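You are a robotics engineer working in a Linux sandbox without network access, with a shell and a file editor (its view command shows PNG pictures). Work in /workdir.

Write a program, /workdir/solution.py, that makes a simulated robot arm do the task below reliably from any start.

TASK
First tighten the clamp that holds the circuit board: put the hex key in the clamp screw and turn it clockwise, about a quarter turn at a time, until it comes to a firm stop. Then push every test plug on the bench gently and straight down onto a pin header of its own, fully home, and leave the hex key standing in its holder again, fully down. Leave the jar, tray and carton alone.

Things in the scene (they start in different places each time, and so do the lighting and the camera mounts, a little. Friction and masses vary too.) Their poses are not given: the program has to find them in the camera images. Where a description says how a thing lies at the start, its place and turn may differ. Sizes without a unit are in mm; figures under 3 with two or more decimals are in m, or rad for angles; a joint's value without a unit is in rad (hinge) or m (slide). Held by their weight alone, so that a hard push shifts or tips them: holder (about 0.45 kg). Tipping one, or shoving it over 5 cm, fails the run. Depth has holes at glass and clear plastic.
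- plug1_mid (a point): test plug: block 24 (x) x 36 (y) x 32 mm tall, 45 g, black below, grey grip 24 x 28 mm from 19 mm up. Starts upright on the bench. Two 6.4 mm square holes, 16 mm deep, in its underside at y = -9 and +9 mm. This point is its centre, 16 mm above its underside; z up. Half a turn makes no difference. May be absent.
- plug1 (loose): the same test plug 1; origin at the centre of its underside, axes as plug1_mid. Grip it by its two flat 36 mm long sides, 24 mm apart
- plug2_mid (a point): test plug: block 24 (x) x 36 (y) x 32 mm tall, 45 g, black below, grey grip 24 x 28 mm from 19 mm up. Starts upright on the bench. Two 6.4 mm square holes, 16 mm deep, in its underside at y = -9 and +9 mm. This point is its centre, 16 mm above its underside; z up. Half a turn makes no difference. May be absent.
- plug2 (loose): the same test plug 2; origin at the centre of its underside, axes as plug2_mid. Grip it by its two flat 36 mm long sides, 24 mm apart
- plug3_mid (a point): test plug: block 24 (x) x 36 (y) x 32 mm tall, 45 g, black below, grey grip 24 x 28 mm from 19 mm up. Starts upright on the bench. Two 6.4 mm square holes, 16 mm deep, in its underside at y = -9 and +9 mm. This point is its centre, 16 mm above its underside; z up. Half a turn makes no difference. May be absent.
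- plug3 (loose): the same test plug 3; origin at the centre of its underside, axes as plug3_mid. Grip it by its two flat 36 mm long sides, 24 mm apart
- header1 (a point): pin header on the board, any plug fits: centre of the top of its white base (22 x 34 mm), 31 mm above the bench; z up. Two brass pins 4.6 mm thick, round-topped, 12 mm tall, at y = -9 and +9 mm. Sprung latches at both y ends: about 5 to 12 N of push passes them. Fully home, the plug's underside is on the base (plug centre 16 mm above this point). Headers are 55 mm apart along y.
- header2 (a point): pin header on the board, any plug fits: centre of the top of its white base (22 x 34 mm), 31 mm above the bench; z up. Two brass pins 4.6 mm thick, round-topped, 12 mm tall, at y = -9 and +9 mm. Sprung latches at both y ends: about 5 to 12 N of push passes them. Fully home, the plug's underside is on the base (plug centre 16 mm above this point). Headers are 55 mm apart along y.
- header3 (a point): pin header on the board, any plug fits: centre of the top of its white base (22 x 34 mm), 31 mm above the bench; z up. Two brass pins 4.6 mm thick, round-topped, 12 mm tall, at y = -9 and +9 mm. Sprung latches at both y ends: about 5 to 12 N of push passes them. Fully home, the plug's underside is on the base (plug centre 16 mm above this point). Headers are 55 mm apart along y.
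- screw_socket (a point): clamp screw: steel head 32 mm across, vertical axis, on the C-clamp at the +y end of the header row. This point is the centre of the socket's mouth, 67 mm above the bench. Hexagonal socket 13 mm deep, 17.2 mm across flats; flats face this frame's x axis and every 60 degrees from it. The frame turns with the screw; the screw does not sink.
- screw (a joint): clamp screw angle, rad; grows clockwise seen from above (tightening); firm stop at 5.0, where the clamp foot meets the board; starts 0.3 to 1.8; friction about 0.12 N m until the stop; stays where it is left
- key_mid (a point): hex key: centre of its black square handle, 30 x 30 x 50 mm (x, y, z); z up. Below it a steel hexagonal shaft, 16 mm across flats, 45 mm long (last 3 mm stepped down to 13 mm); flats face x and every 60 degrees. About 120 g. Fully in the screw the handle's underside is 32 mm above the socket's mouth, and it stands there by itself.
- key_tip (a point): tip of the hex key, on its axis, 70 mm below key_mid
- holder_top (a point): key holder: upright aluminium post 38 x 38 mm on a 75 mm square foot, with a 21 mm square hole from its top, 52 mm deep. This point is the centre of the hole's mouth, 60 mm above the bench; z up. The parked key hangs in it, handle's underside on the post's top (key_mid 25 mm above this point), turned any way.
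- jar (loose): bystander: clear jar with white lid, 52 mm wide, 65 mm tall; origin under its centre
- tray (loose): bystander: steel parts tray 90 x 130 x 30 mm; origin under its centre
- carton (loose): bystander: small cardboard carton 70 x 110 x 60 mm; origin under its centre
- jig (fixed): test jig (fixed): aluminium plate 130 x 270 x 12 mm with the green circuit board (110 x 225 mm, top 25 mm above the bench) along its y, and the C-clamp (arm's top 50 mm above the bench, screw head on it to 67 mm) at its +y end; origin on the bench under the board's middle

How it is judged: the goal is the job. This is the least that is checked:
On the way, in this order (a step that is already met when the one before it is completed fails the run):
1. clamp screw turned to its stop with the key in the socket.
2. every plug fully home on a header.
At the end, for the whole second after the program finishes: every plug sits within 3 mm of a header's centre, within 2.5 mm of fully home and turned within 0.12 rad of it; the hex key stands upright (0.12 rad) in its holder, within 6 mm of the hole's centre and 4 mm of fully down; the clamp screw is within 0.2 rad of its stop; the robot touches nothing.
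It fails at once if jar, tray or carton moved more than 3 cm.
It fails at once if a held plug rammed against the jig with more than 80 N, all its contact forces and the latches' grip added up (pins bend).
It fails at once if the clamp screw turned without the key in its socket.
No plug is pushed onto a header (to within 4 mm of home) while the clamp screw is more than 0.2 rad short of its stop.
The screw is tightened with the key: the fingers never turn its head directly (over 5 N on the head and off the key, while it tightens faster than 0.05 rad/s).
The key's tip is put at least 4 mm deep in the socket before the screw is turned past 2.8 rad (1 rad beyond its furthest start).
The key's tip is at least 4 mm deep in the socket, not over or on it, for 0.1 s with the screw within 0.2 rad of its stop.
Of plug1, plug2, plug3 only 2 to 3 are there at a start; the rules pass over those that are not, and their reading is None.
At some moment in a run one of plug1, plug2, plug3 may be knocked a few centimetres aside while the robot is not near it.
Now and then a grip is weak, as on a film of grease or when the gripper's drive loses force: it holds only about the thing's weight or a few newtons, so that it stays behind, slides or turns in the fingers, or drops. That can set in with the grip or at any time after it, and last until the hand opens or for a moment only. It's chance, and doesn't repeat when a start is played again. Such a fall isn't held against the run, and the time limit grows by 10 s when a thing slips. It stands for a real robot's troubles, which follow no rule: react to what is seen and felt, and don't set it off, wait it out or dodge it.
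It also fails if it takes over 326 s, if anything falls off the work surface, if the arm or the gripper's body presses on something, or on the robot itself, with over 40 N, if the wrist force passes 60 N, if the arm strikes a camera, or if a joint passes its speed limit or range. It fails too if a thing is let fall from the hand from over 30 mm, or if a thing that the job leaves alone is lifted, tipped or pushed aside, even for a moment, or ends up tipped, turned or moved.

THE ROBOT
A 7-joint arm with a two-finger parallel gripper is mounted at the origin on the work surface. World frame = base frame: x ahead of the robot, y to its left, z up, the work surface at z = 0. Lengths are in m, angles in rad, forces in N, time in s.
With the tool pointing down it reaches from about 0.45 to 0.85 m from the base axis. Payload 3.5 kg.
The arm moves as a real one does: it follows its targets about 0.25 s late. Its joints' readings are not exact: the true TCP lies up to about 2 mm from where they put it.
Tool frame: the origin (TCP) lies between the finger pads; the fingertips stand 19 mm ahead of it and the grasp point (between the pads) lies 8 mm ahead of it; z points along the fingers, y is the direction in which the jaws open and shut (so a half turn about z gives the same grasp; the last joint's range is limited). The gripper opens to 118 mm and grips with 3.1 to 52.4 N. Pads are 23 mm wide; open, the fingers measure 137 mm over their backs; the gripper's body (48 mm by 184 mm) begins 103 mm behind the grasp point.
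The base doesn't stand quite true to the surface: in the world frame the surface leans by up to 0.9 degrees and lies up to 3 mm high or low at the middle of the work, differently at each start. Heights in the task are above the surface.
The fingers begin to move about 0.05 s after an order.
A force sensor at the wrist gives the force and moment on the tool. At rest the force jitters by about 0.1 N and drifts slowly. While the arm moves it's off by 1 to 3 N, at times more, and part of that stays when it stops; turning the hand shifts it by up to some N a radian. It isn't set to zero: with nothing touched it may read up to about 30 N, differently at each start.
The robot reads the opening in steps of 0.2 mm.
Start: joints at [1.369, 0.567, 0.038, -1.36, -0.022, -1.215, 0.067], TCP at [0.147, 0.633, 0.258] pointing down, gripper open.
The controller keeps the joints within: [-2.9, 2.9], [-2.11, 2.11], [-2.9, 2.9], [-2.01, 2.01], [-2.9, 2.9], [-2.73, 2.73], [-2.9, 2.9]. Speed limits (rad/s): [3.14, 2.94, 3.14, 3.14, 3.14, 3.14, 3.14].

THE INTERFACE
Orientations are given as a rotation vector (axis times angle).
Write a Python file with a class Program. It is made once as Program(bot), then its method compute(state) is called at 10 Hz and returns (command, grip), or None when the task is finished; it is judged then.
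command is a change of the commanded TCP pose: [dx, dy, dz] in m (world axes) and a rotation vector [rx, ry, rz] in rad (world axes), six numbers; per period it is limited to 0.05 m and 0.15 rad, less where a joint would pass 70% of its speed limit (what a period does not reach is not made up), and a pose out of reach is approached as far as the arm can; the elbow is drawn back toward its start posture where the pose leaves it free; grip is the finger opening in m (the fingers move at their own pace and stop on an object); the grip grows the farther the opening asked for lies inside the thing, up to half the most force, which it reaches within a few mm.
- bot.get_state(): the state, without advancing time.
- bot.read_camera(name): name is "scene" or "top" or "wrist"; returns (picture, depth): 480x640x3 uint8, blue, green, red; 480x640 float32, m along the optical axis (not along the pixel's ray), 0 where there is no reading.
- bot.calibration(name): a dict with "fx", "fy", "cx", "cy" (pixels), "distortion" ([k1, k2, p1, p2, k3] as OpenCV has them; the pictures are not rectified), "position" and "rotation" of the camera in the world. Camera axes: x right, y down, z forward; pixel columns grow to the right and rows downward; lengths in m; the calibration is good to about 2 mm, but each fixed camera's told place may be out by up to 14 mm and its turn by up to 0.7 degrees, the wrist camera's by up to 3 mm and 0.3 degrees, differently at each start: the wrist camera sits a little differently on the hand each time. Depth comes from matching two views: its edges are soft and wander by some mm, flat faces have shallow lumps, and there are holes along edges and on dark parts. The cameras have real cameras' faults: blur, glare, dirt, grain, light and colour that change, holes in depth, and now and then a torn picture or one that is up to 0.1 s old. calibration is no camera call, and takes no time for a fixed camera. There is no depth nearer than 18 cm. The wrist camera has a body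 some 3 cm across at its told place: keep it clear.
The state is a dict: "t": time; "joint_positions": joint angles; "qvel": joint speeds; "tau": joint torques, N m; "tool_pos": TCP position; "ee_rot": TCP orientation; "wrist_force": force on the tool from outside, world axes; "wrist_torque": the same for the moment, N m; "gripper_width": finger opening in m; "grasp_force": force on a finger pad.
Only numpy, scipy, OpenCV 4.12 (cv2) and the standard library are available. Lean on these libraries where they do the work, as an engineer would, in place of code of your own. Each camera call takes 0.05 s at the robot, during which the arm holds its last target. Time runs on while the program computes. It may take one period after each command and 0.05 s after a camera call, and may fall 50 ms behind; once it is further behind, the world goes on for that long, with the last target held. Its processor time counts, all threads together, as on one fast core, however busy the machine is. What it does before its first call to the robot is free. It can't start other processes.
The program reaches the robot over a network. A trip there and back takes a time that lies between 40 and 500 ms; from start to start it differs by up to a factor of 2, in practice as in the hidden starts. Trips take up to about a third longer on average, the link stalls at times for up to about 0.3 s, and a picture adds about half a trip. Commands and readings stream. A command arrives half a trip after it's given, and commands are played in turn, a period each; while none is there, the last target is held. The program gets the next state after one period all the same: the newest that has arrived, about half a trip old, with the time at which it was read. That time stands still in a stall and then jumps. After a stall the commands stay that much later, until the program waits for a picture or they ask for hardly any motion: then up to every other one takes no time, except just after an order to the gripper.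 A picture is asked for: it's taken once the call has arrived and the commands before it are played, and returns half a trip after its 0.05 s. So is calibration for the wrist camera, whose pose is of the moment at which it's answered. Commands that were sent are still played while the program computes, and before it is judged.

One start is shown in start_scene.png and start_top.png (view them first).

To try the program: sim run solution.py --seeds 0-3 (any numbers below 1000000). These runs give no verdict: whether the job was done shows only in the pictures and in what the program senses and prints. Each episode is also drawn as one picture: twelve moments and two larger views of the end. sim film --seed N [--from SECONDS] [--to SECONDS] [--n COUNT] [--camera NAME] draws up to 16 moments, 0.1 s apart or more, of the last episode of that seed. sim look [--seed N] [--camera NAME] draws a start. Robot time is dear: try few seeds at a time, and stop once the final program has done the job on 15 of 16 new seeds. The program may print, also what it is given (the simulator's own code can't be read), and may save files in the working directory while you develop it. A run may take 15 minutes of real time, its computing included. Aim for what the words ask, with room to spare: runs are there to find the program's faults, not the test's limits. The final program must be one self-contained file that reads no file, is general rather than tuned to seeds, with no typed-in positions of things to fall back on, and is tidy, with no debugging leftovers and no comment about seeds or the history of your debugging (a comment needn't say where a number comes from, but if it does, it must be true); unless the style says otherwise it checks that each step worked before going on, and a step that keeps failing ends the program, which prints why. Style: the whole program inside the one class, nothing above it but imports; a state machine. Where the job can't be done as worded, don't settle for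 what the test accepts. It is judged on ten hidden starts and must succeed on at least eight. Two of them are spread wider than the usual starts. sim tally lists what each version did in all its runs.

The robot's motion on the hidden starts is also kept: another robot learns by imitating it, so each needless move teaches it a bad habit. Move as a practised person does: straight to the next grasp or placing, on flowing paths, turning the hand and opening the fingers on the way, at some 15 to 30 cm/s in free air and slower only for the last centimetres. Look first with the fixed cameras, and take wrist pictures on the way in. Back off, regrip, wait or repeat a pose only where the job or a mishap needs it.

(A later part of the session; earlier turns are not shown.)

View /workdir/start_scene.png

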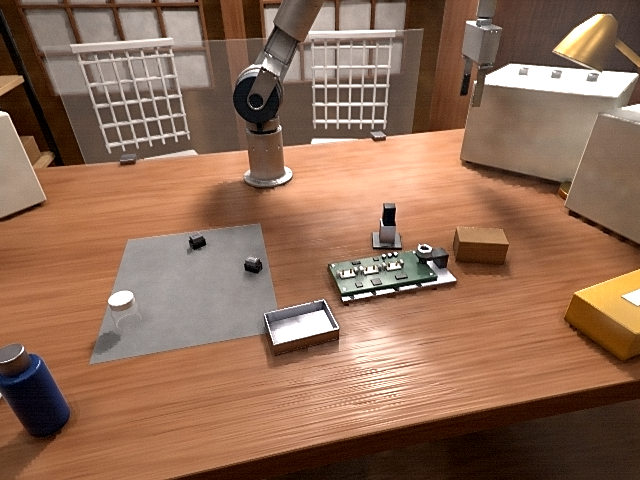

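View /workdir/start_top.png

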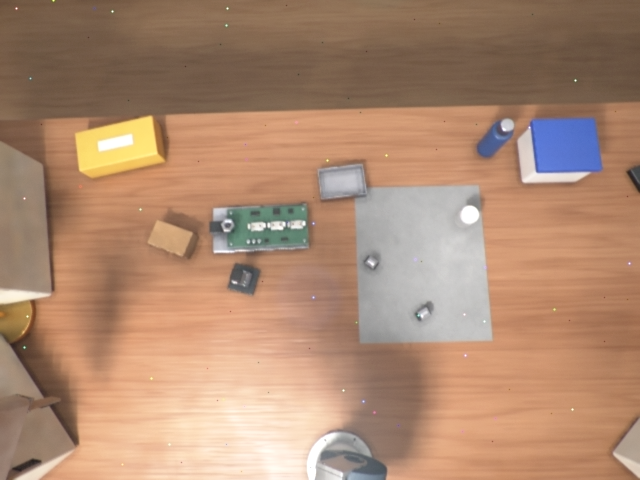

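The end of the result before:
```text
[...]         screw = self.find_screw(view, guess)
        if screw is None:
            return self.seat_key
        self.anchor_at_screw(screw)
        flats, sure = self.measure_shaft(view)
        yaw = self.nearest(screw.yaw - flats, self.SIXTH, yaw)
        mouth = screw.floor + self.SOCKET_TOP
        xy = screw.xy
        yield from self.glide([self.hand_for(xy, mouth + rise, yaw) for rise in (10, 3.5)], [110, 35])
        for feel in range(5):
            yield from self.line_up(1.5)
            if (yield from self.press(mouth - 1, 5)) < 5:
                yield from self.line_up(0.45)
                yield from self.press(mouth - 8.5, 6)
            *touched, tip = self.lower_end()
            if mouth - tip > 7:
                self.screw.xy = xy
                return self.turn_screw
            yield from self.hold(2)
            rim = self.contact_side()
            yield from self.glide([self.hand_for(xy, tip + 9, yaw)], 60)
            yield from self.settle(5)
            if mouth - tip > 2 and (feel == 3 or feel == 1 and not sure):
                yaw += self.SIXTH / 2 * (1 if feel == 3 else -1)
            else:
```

```bash
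cd /workdir && sed -n 1,135p solution.py; sed -n 165,400p solution.py
```

```text
from collections import Counter, deque
from itertools import chain, product
from types import SimpleNamespace

import cv2
import numpy as np
from scipy import ndimage
from scipy.optimize import least_squares
from scipy.spatial import cKDTree
from scipy.spatial.transform import Rotation


class Program:
    """Tightens the board clamp with the hex key, parks the key and seats the test plugs.

    A state machine: each state is a generator that yields one command per period and
    returns the next state. Lengths are in mm, in a frame whose z is normal to the bench.
    A hand pose is [x, y, z, yaw, lean about x, lean about y]. The frame of the key or of a
    plug has its origin at the middle of the lower end, z up and x along the gripped sides.
    """

    # boxes: (length, width, bottom, top); the first one has the face that the wrist camera sees when held.
    # face: the band of that face that is measured. grip: height of the TCP above the lower end in the usual grasp.
    # thick: least half-width of its blob seen from above. span: how far the thing reaches from its middle.
    KEY = SimpleNamespace(name="key", boxes=[(30, 30, 45, 95), (17, 17, 0, 45)], rounding=4.5, face=(8, 30),
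                          middle=70, grip=84, opening=54, thick=10, span=78)
    PLUG = SimpleNamespace(name="plug", boxes=[(36, 24, 0, 19), (28, 24, 19, 32)], rounding=0.5, face=(3, 14),
                           middle=16, grip=30, opening=40, thick=7, span=25)
    # Heights above the bench.
    HOLDER_TOP, FOOT_TOP, PARKED_TIP, PARKED_TOP = 60.0, 8.0, 15.0, 110.0
    SOCKET_TOP, BOARD_TOP, HEADER_TOP = 67.0, 25.0, 31.0
    # The jig's layout, along the board from its middle.
    HEADERS_ALONG, SCREW_ALONG = (-80.0, -25.0, 30.0), 105.0
    # The screw's angle at its stop, and how far from there it may start.
    STOP_ANGLE, LEAST_TURN, MOST_TURN = 5.0, 3.2, 4.7
    # How far the wrist and the force sensor lie behind the TCP, and the wrist's least radius when low.
    WRIST_BACK, SENSOR_BACK, NEAREST_REACH = 321.0, 210.0, 465.0
    QUARTER, SIXTH = np.pi / 2, np.pi / 3

    class Slipped(Exception):
        """The held thing has left the fingers."""

    class GaveUp(Exception):
        """A step keeps failing."""

    def __init__(self, bot):
        self.bot = bot
        self.state = None
        self.machine = self.run()
        self.attempts = Counter()
        # The robot.
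        self.bench = Rotation.identity()
        self.lenses = {}
        self.pose = self.sent = self.held = None
        self.opening = 118.0
        self.still, self.trim, self.trims = 0, np.zeros(3), []
        self.wrenches = deque(maxlen=22)
        self.idle_force, self.idle_torque = 0.0, None
        # What is known of the bench.
        self.terrain, self.top_shift = None, np.zeros(2)
        self.jig = self.screw = self.header = self.holder = self.key = self.plug = None
        self.plugs, self.plug_count = [], 0
        # How far the job has come.
        self.turned, self.free_turn, self.friction = 0.0, 0.0, 0.14
        self.tight = self.key_seen_parked = False
        self.seated = {}

    def compute(self, state):
        self.state = state
        self.wrenches.append(np.r_[state["wrist_force"], state["wrist_torque"]])
        command = next(self.machine, None)
        return None if command is None else (command, self.opening / 1000)

    def run(self):
        state = self.survey
        while state:
            try:
                state = yield from state()
            except self.Slipped:
                state = self.after_slip
            except self.GaveUp as reason:
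                print(f"Stopped: {reason}")
                return
        print("Done: clamp tight, key parked, all plugs home.")

    def attempt(self, step, limit):
        """Counts the tries at a step and returns how many came before this one."""
        if self.attempts[step] >= limit:
            raise self.GaveUp(f"could not {step} in {limit} tries")
        self.attempts[step] += 1
        return self.attempts[step] - 1

    # ------------------------------------------------------------------ states: the key

    def survey(self):
        """Finds everything roughly from above and calibrates the wrist camera on the fingers."""
        self.attempt("find the key, the jig and the plugs", 5)
        top = self.picture("top")
        key = self.find_shape(top, self.PARKED_TOP, self.box(30, 30), (560, 0), (300, 650), [0, 0.5, 1.0], cell=2.5, tolerance=9)
        self.jig = self.find_jig(top)
        self.plugs = self.find_plugs(top)
        if key.score < 0.35 or self.jig.score < 0.5 or not self.plugs:
            yield np.zeros(6)
            return self.survey
        self.key, self.plug_count = key.xy, min(len(self.plugs), 3)
        self.map_terrain(top)
        while not self.calibrate_mount():
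            self.attempt("see the fingers with the wrist camera", 6)
            yield np.zeros(6)
        self.sent = self.tool()
        self.pose = np.r_[self.sent[0], self.heading(self.sent[1].apply([1, 0, 0])), 0, 0]
        return self.fetch_key

    def fetch_key(self):
        """Looks at the key on the way in and grips it, wherever it is."""
        self.attempt("pick up the key", 10)
        self.opening = self.KEY.opening
        yaw = self.heading(self.on_jig(self.SCREW_ALONG)) + 0.8
        view, key = yield from self.look_for(self.KEY, self.key, self.key_top() + 62, yaw)
        if key is None:
            raise self.GaveUp("the key is not to be seen")
        if self.holder is None:
            self.anchor_at_holder(view, key)
        self.key = key.origin[:2]
        self.key_seen_parked = self.tight and self.is_parked(key)
        if self.key_seen_parked:
            return self.next_plug()
        if not (yield from self.pick(key, view, yaw)):
            return self.fetch_key
        if not self.held.usual:
            return self.park_key if self.held.slant < 0.9 else self.set_down
        if self.tight:
            return self.park_key
        return self.turn_screw if self.is_in_socket(key) else self.seat_key

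                return self.turn_screw
            yield from self.hold(2)
            rim = self.contact_side()
            yield from self.glide([self.hand_for(xy, tip + 9, yaw)], 60)
            yield from self.settle(5)
            if mouth - tip > 2 and (feel == 3 or feel == 1 and not sure):
                yaw += self.SIXTH / 2 * (1 if feel == 3 else -1)
            else:
                away = self.heading(-rim) if np.linalg.norm(rim) > 3.5 else 2.4 * (5 * tried + feel)
                xy = touched + (0.8 if mouth - tip > 2 else 1.4) * self.unit(away)
            yield from self.glide([self.hand_for(xy, tip + 4, yaw)], 40)
        return self.seat_key

    def turn_screw(self):
        """One clockwise quarter turn, or less if the screw comes to its stop.

        The stop shows as a rise in torque (or a fall, if the key rides over the socket's corners),
        and is confirmed by the angle of the screw's head.
        """
        self.attempt("turn the screw to its stop", 10)
        start = self.pose[3]
        tip = self.screw.floor + self.SOCKET_TOP - (12 if self.turned else 9.5)
        idle = self.idle_torque or (lambda yaw, rest=self.state["wrist_torque"][2]: rest)
        loads, engaged, swept, speed = [], [], 0.0, 0.0
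        alert = self.LEAST_TURN - 0.3 - self.turned
        for _ in range(150):
            done = start - self.hand_yaw()
            if self.state["gripper_width"] * 1000 > self.held.width + 4 or self.state["grasp_force"] < 10:
                self.turned += max(0, done - 0.5)
                raise self.Slipped
            loads.append(self.state["wrist_torque"][2] - idle(self.hand_yaw()))
            excess = np.array(loads[-2:]) - (np.median(engaged) if len(engaged) > 8 else self.friction)
            if done > 0.45:
                engaged.append(loads[-1])
            felt = done > alert and (excess.min() > 0.065 or (done > 0.5 and excess.max() < -0.075))
            finished = done > self.QUARTER - 0.05
            if felt or (finished and self.turned + done > self.MOST_TURN + 0.5):
                view = yield from self.look()
                if abs(self.find_head(view).yaw - self.stop_yaw()) < 0.12:
                    self.tight = True
                    yield from self.glide([self.pose + [0, 0, 0, 0.15, 0, 0]])
                    return self.park_key
                alert = swept + 0.12
            if finished:
                break
            speed = min(speed + 0.04, 0.1, max(0.025, (self.free_turn - self.turned - swept) / 3))
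            swept = min(swept + speed, self.QUARTER)
            yield self.command(self.hand_for(self.screw.xy, tip, start - swept))
        self.turned += swept - 0.2
        if self.idle_torque and len(engaged) > 3:
            self.friction = np.clip(np.median(engaged), 0.08, 0.2)
        return self.regrip_key

    def regrip_key(self):
        """Lets the key stand in the socket and swings the hand back a quarter turn.

        The empty swing shows how the torque reading drifts with the yaw.
        """
        trailing = 0.14 + max(0, self.held.width - 30) / 21
        self.held = None
        self.opening = self.KEY.opening
        yield from self.hold(1)
        yaw = self.nearest(self.pose[3] + trailing, self.QUARTER, self.heading(self.pose) + 0.9)
        tip = np.r_[self.screw.xy, self.screw.floor + self.SOCKET_TOP - 13]
        key = SimpleNamespace(kind=self.KEY, origin=tip, attitude=Rotation.from_euler("z", yaw))
        self.key = self.screw.xy
        idle = []
        swing = self.glide([self.over(self.key, tip[2] + self.KEY.grip, yaw)])
        for command in chain(swing, self.settle(1.5), self.hold(2), self.line_up(1.2)):
            yield command
            if self.state["grasp_force"] < 0.5 and self.state["gripper_width"] * 1000 > 45:
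                idle.append((self.hand_yaw(), self.state["wrist_torque"][2]))
        yaws, torques = np.reshape(idle, (-1, 2)).T
        if len(np.unique(yaws.round(1))) > 5:
            curve = np.polynomial.Polynomial.fit(yaws, torques, 3)
            self.idle_torque = lambda yaw: curve(np.clip(yaw, yaws.min() - 0.15, yaws.max() + 0.15))
        return self.turn_screw if (yield from self.close(key, 30, slack=6.5)) else self.fetch_key

    def park_key(self):
        """Stands the key in its holder, fully down."""
        tried = self.attempt("put the key in its holder", 8)
        askew = self.held.slant > 0.35
        yaw = self.best_yaw(self.holder.xy, self.PARKED_TIP) if askew else self.pose[3]
        yield from self.carry(self.holder.xy - (20 if askew else 38) * self.unit(yaw), self.HOLDER_TOP + 25, yaw)
        view = yield from self.look()
        if askew:
            self.measure_askew(view)
        else:
            self.measure_held(view)
            yaws = np.radians(np.arange(0, 90, 5))
            holder = self.find_shape(view, self.HOLDER_TOP, self.box(38, 38), self.holder.xy, 20, yaws, hollow=self.box(21, 21))
            if holder.score > 0.45:
                self.holder = holder
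        mouth, home = self.holder.floor + self.HOLDER_TOP, self.holder.floor + self.PARKED_TIP
        feels = [np.zeros(2)] + [(2.0 + tried) * self.unit(self.QUARTER * (i + tried / 2)) for i in range(4)]
        for index, shift in enumerate(feels):
            xy = self.holder.xy + shift
            over = [self.hand_for(xy, mouth + rise, yaw) for rise in ((12, 4) if index == 0 else (4,))]
            yield from self.glide(over, [130, 50][-len(over):])
            yield from self.line_up(1.5)
            yield from self.press(mouth - 6, 4, lead=2.5)
            if mouth - self.lower_end()[2] > 5:
                break
            yield from self.glide([self.hand_for(xy, mouth + 9, yaw)], 60)
            yield from self.settle(5)
        else:
            return self.park_key
        yield from self.glide([self.hand_for(xy, home + rise, yaw) for rise in (12, 4.5)], [25 if askew else 70, 25])
        force = yield from self.press(home - 3, 4)
        gap = self.lower_end()[2] - home
        if gap > 25:
            return self.park_key
        self.key = xy
        yield from self.release()
        felt_home = not askew and force > 3 and abs(gap) < 3.5
        return self.next_plug() if self.tight and felt_home else self.fetch_key

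    # ------------------------------------------------------------------ states: the plugs

    def next_plug(self):
        """Chooses the plug nearest to the jig and returns the state that fetches it, or the final check."""
        if self.plug is None:
            plugs = self.find_plugs(self.picture("top"))
            if len(plugs) >= len(self.plugs):
                self.plugs = plugs
        if not self.plugs or len(self.seated) == 3:
            return self.inspect
        self.plugs.sort(key=lambda xy: -np.linalg.norm(xy - self.on_jig(self.HEADERS_ALONG[0])))
        self.plug = self.plugs.pop()
        return self.fetch_plug

    def fetch_plug(self):
        """Looks at a plug on the way in and grips it, wherever it is."""
        self.attempt(f"pick up plug {len(self.seated) + 1}", 8)
        self.opening = self.PLUG.opening
        yaw = (self.jig.yaw + self.heading(self.plug)) / 2 + 0.2
        rise = 30 if self.terrain_height(self.plug[None], 20)[0] > 20 else 0
        view, plug = yield from self.look_for(self.PLUG, self.plug, 105 + rise, yaw)
        if plug is None:
            return self.next_plug()
        self.plug = plug.origin[:2]
        self.plugs = [xy for xy in self.plugs if np.linalg.norm(xy - self.plug) > 20]
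        header = self.header_under(plug)
        if header is not None and plug.height < self.HEADER_TOP + 1.2:
            self.seated[header] = self.plug
            return self.next_plug()
        if not (yield from self.pick(plug, view, (yaw + self.jig.yaw) / 2)):
            return self.fetch_plug
        if not self.held.usual:
            return self.set_down
        if header is not None and plug.height < self.HEADER_TOP + 9:
            self.header = SimpleNamespace(index=header, xy=self.plug, floor=plug.origin[2] - plug.height)
            return self.push_plug
        return self.seat_plug

    def seat_plug(self):
        """Brings the plug over a free header, the farthest needed one first."""
        tried = self.attempt(f"put plug {len(self.seated) + 1} on a header", 9)
        free = [index for index in range(3) if index not in self.seated]
        index = free[min(len(self.plugs), len(free) - 1)]
        guess = self.on_jig(self.HEADERS_ALONG[index])
        yaw = self.jig.yaw
        yield from self.carry(guess - 36 * self.unit(yaw), self.HEADER_TOP + 30, yaw)
        view = yield from self.look(steady=True)
        if not self.measure_held(view) or self.held.slid > 8:
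            return self.set_down
        self.header = self.find_header(view, guess, index)
        if self.header is None:
            return self.seat_plug
        xy = self.header.xy + (tried > 1) * 1.5 * self.unit(yaw + tried * self.QUARTER)
        base = self.header.floor + self.HEADER_TOP
        yield from self.glide([self.hand_for(xy, base + rise, self.jig.yaw) for rise in (22, 15.5)], [110, 35])
        yield from self.line_up(0.9)
        return self.push_plug

    def push_plug(self):
        """Pushes the plug straight down past the latches until it meets the base."""
        base = self.header.floor + self.HEADER_TOP
        force = yield from self.press(base - 5 - abs(self.held.slid), 16, lead=2.2, firm=base)
        gap = self.lower_end()[2] - base
        if force > 13 and gap > 5:
            return self.seat_plug
        yield from self.release()
        if force > 13 and gap > -3.5:
            self.seated[self.header.index] = self.header.xy
            return self.next_plug()
        self.plug = self.header.xy
        return self.fetch_plug

    def inspect(self):
        """Backs off and checks that every plug is home, none is left and the holder is not empty."""
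        self.attempt("get everything in place", 5)
        yaw = self.jig.yaw
        nearest = self.on_jig(self.HEADERS_ALONG[min(self.seated, default=0)])
        yield from self.travel(self.over(nearest, self.screw.floor + 190, yaw))
        view = yield from self.look()
        for index, xy in list(self.seated.items()):
            plug = self.find_loose(view, self.PLUG, xy, 15)
            if plug is None or self.header_under(plug) != index or plug.height > self.HEADER_TOP + 1.8:
                del self.seated[index]
                self.plug = xy
                return self.fetch_plug
        top = self.picture("top")
        self.plugs = self.find_plugs(top)
        if self.plugs and len(self.seated) < 3:
            return self.next_plug()
        if len(self.seated) < self.plug_count:
            raise self.GaveUp("a plug is not to be seen")
        over_holder = self.height_map(top, self.PARKED_TOP, self.holder.xy - self.top_shift, 12, 2)[2]
        if np.mean(over_holder < self.PARKED_TOP - 15) > 0.6 and not self.key_seen_parked:
            self.key = self.holder.xy
            return self.fetch_key
        return None

    # ------------------------------------------------------------------ states: mishaps

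    def after_slip(self):
        """Stops, opens the hand and goes to look where the thing has ended up."""
        kind, where = self.held.kind, self.lower_end()[:2]
        print(f"The {kind.name} slipped at {self.state['t']:.1f} s.")
        self.held = None
        self.opening = kind.opening
        yield from self.hold(3)
        if kind is self.KEY:
            self.key = where
            return self.fetch_key
        self.plug = where
        return self.fetch_plug

    def set_down(self):
        """Lays or stands the held thing on a clear spot, as near to upright as the hand allows."""
        self.attempt("set a thing down to grip it anew", 8)
        held = self.held
        rest = self.QUARTER * np.ceil((held.slant - 0.9) / self.QUARTER)
        axis = held.turn.inv().apply(np.cross([0, 0, -1], held.turn.apply([0, 0, 1])))
        axis = np.round(axis / np.abs(axis).max() * 0.51) if rest else np.zeros(3)
```

```bash
cd /workdir && python3 -m pyflakes solution.py; md5sum solution.py; sim run solution.py --seeds 200-207 | tee f1.txt | sed -E 's/\(forces.*limit\)//'
```

```text
90ae7bb83d98418819466c3c418df898  solution.py
seed 200: ran (84.64 s, 0.96 s of it while the program computed)
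  peaks : {'wrist_N': 24.95, 'joint_speed': 0.4}
  printed:
    Done: clamp tight, key parked, all plugs home.
seed 201: ran (85.03 s, 0.84 s of it while the program computed)
  peaks : {'wrist_N': 24.26, 'joint_speed': 0.34}
  printed:
    Done: clamp tight, key parked, all plugs home.
seed 202: ran (80.78 s, 1.3 s of it while the program computed)
  peaks : {'wrist_N': 29.07, 'joint_speed': 0.39}
  printed:
    The plug slipped at 65.2 s.
    Done: clamp tight, key parked, all plugs home.
seed 203: ran (94.65 s, 1.23 s of it while the program computed)
  peaks : {'wrist_N': 24.36, 'joint_speed': 0.34}
  printed:
    Done: clamp tight, key parked, all plugs home.
seed 204: ran (84.7 s, 0.52 s of it while the program computed)
  peaks : {'wrist_N': 23.36, 'joint_speed': 0.34}
  printed:
    Done: clamp tight, key parked, all plugs home.
seed 205: ran (103.64 s, 1.1 s of it while the program computed)
  peaks : {'wrist_N': 24.26, 'joint_speed': 0.34}
  printed:
    Done: clamp tight, key parked, all plugs home.
seed 206: ran (106.59 s, 0.97 s of it while the program computed)
  peaks : {'wrist_N': 22.74, 'joint_speed': 0.34}
  printed:
    The key slipped at 31.1 s.
    Done: clamp tight, key parked, all plugs home.
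seed 207: ran (80.49 s, 0.8 s of it while the program computed)
  peaks : {'wrist_N': 33.83, 'joint_speed': 0.34}
  printed:
    Done: clamp tight, key parked, all plugs home.
seed 200 drawn, picture: /workdir/pics/film_52_200.png
seed 201 drawn, picture: /workdir/pics/film_52_201.png
seed 202 drawn, picture: /workdir/pics/film_52_202.png
seed 203 drawn, picture: /workdir/pics/film_52_203.png
seed 204 drawn, picture: /workdir/pics/film_52_204.png
seed 205 drawn, picture: /workdir/pics/film_52_205.png
seed 206 drawn, picture: /workdir/pics/film_52_206.png
seed 207 drawn, picture: /workdir/pics/film_52_207.png
8 run
```

```bash
cd /workdir && cat > ends.py <<'E'
import cv2,sys,numpy as np
ims=[]
for f in sys.argv[1:]:
    im=cv2.imread(f);h=im.shape[0]
    e=np.hstack([im[675:1000,150:480],im[675+60:1060,720:1100]])
    s=cv2.resize(im[450+30:675-30,900+20:1200-20],(512,325))
    e=np.hstack([e,s]);cv2.putText(e,f[-7:-4],(5,25),0,.9,(0,0,255),2);ims.append(e)
cv2.imwrite('o.png',np.vstack(ims[:4]));cv2.imwrite('o2.png',np.vstack(ims[4:]))
E
python3 ends.py pics/film_52_20?.png
```

View /workdir/o.png

View /workdir/o2.png

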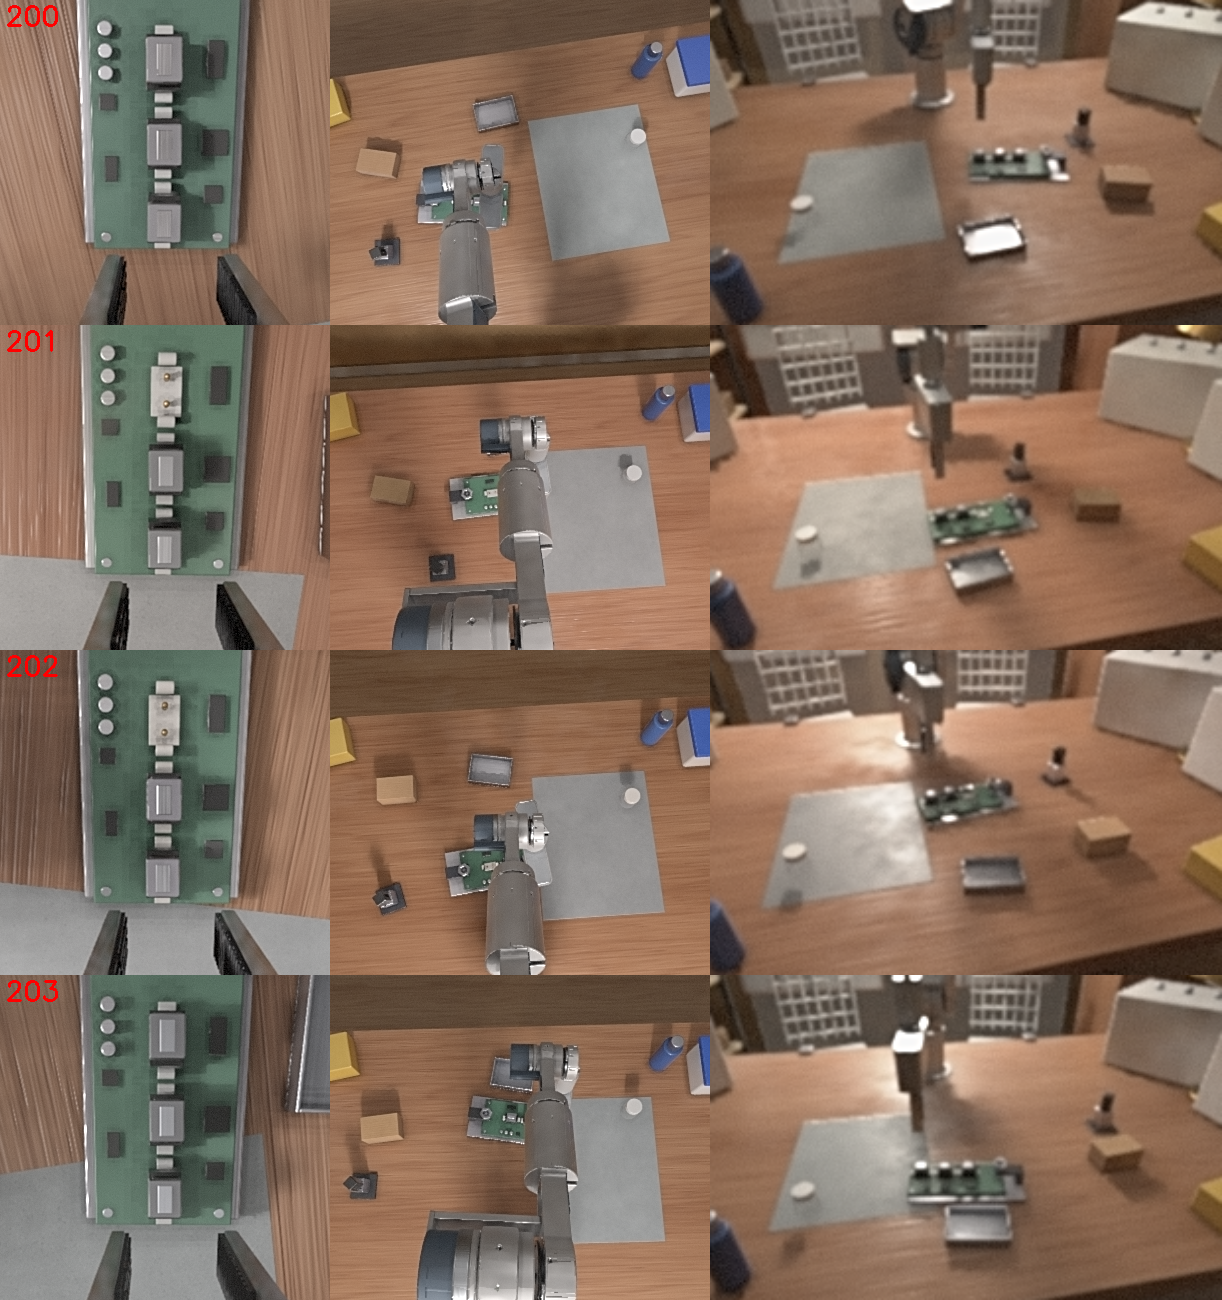

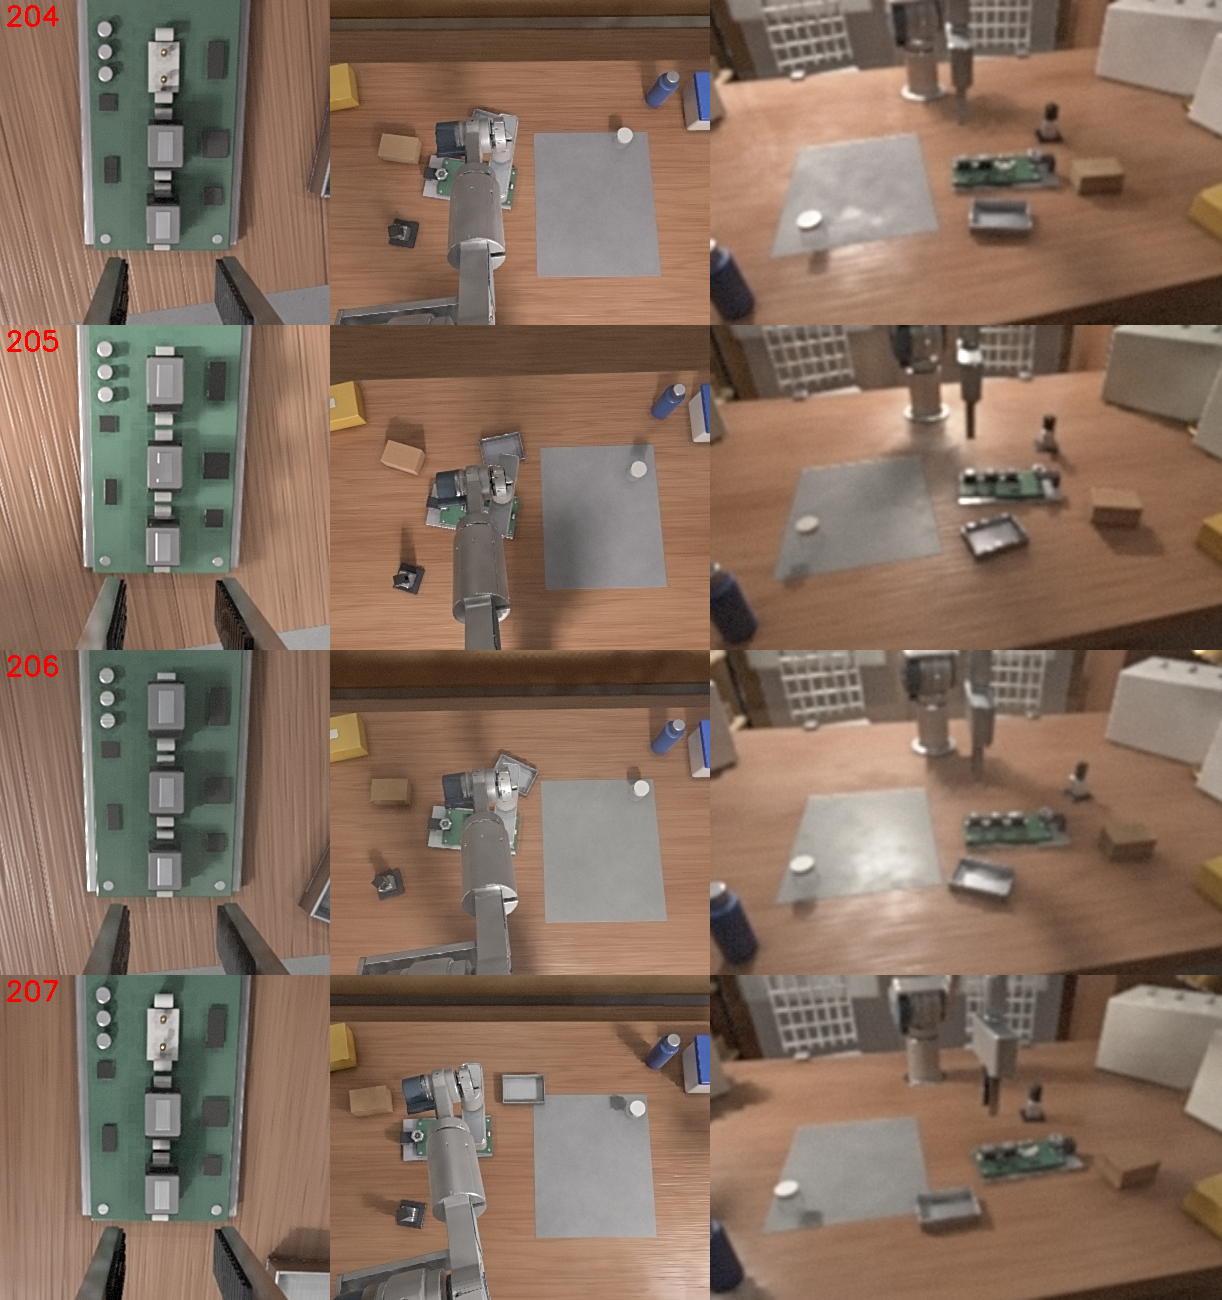

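```bash
cd /workdir && sim run solution.py --seeds 208-215 | tee f2.txt | sed -E 's/\(forces.*limit\)//'; python3 ends.py $(grep -o '/workdir/pics/[^ ]*' f2.txt); sim tally
```

View /workdir/o.png

View /workdir/o2.png

```text
seed 208: ran (125.35 s, 1.12 s of it while the program computed)
  peaks : {'wrist_N': 25.64, 'joint_speed': 0.36}
  printed:
    Done: clamp tight, key parked, all plugs home.
seed 209: ran (79.17 s, 1.02 s of it while the program computed)
  peaks : {'wrist_N': 27.04, 'joint_speed': 0.33}
  printed:
    Done: clamp tight, key parked, all plugs home.
seed 210: ran (76.23 s, 0.78 s of it while the program computed)
  peaks : {'wrist_N': 22.91, 'joint_speed': 0.34}
  printed:
    Done: clamp tight, key parked, all plugs home.
seed 211: ran (98.3 s, 1.11 s of it while the program computed)
  peaks : {'wrist_N': 25.36, 'joint_speed': 0.34}
  printed:
    Done: clamp tight, key parked, all plugs home.
seed 212: ran (80.58 s, 0.73 s of it while the program computed)
  peaks : {'wrist_N': 21.32, 'joint_speed': 0.35}
  printed:
    The key slipped at 21.9 s.
    Done: clamp tight, key parked, all plugs home.
seed 213: ran (98.57 s, 0.98 s of it while the program computed)
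  peaks : {'wrist_N': 23.31, 'joint_speed': 0.34}
  printed:
    Done: clamp tight, key parked, all plugs home.
seed 214: ran (105.42 s, 0.88 s of it while the program computed)
  peaks : {'wrist_N': 31.92, 'joint_speed': 0.43}
  printed:
    The plug slipped at 51.1 s.
    The plug slipped at 87.2 s.
    Done: clamp tight, key parked, all plugs home.
seed 215: ran (95.59 s, 0.91 s of it while the program computed)
  peaks : {'wrist_N': 36.2, 'joint_speed': 0.32}
  printed:
    Done: clamp tight, key parked, all plugs home.
seed 208 drawn, picture: /workdir/pics/film_60_208.png
seed 209 drawn, picture: /workdir/pics/film_60_209.png
seed 210 drawn, picture: /workdir/pics/film_60_210.png
seed 211 drawn, picture: /workdir/pics/film_60_211.png
seed 212 drawn, picture: /workdir/pics/film_60_212.png
seed 213 drawn, picture: /workdir/pics/film_60_213.png
seed 214 drawn, picture: /workdir/pics/film_60_214.png
seed 215 drawn, picture: /workdir/pics/film_60_215.png
8 run
version 1, probe0.py: 12 runs, on seeds 0-11; peak wrist force 0 N, highest fall 0 mm, largest shift of a thing to be left alone 0 mm
version 2, probe1.py: 1 runs, on seeds 1; peak wrist force 47 N, highest fall 0 mm, largest shift of a thing to be left alone 0 mm
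version 3, dev.py: 2 runs, on seeds 1-2; peak wrist force 62 N, highest fall 1 mm, largest shift of a thing to be left alone 0 mm
version 4, dev.py: 3 runs, on seeds 1-3; peak wrist force 50 N, highest fall 0 mm, largest shift of a thing to be left alone 0 mm
version 5, dev.py: 4 runs, on seeds 1-4; peak wrist force 31 N, highest fall 1 mm, largest shift of a thing to be left alone 0 mm
version 6, dev.py: 8 runs, on seeds 4-11; peak wrist force 39 N, highest fall 1 mm, largest shift of a thing to be left alone 0 mm
version 7, dev.py: 2 runs, on seeds 5-6; peak wrist force 30 N, highest fall 61 mm, largest shift of a thing to be left alone 0 mm
version 8, dev.py: 4 runs, on seeds 100-103; peak wrist force 36 N, highest fall 0 mm, largest shift of a thing to be left alone 0 mm
version 9, dev.py: 4 runs, on seeds 104-107; peak wrist force 26 N, highest fall 0 mm, largest shift of a thing to be left alone 0 mm
version 10, dev.py: 4 runs, on seeds 105,108-110; peak wrist force 29 N, highest fall 1 mm, largest shift of a thing to be left alone 0 mm
version 11, solution.py as it stands: 16 runs, on seeds 200-215; peak wrist force 36 N, highest fall 2 mm, largest shift of a thing to be left alone 0 mm
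```

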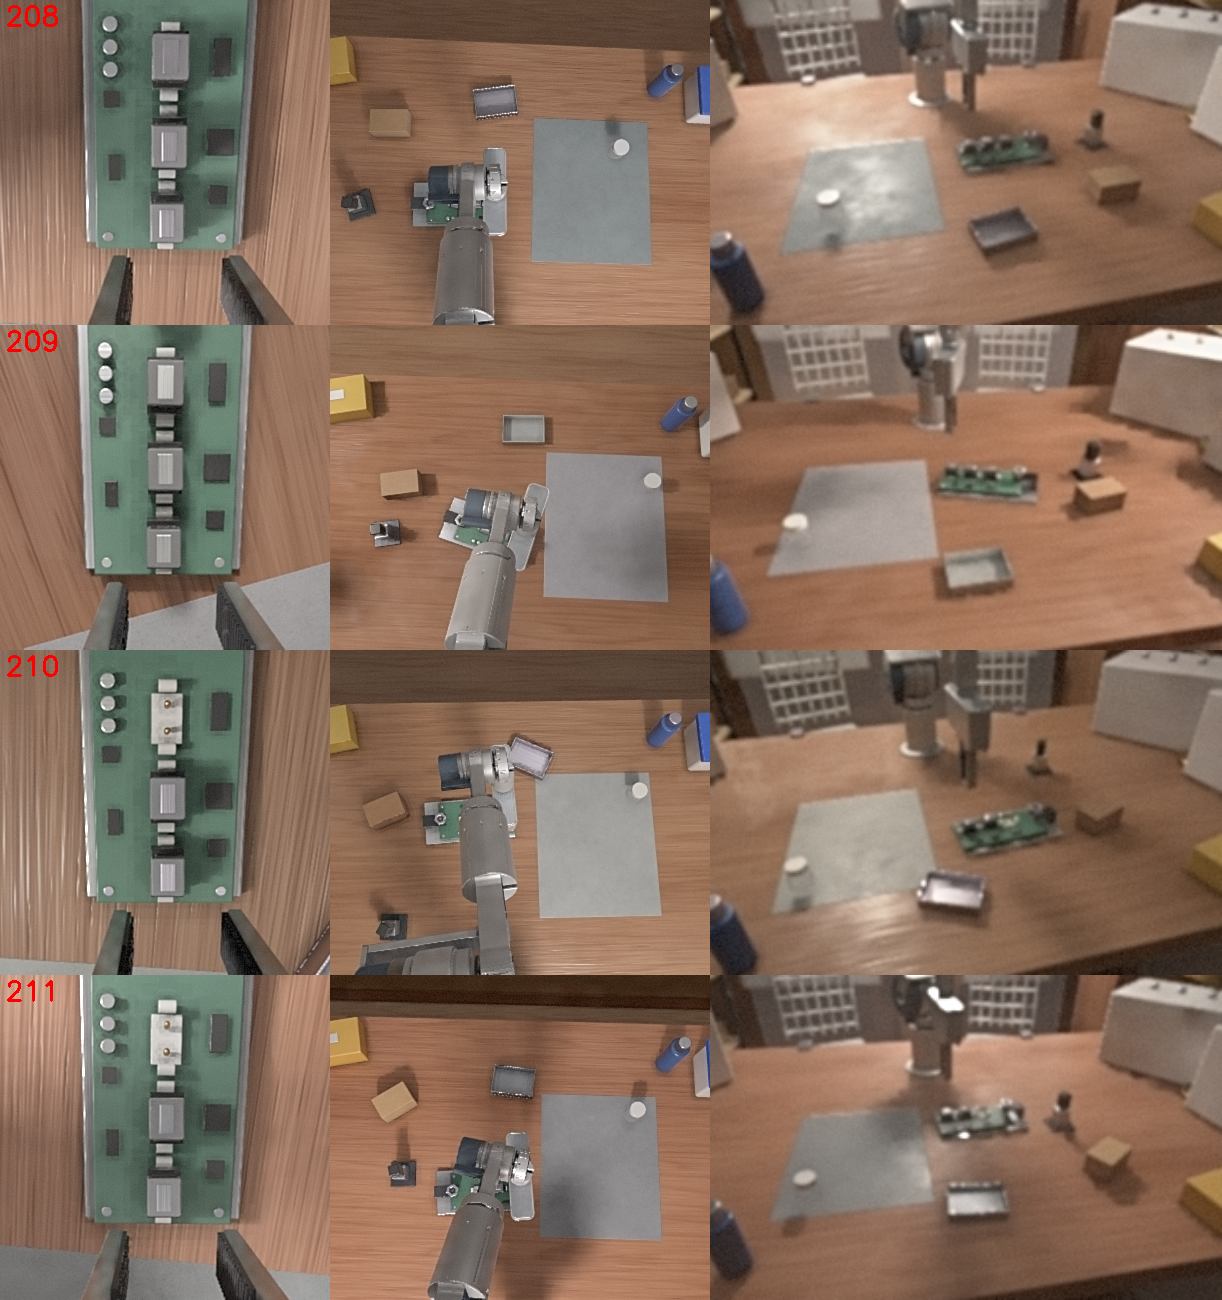

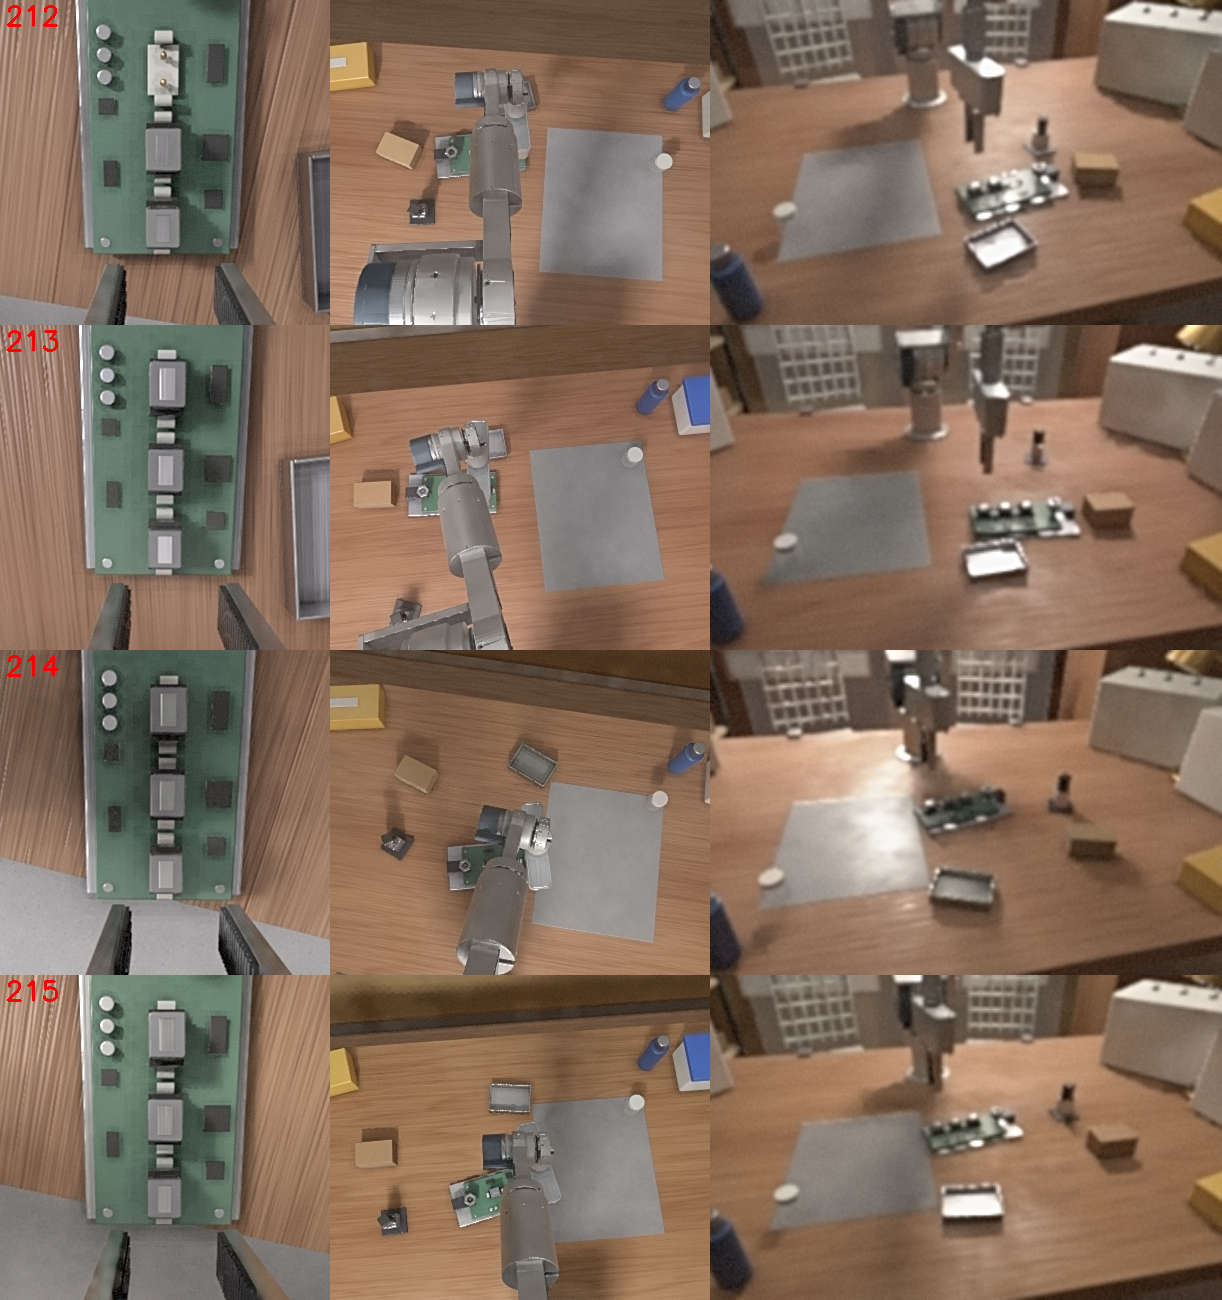

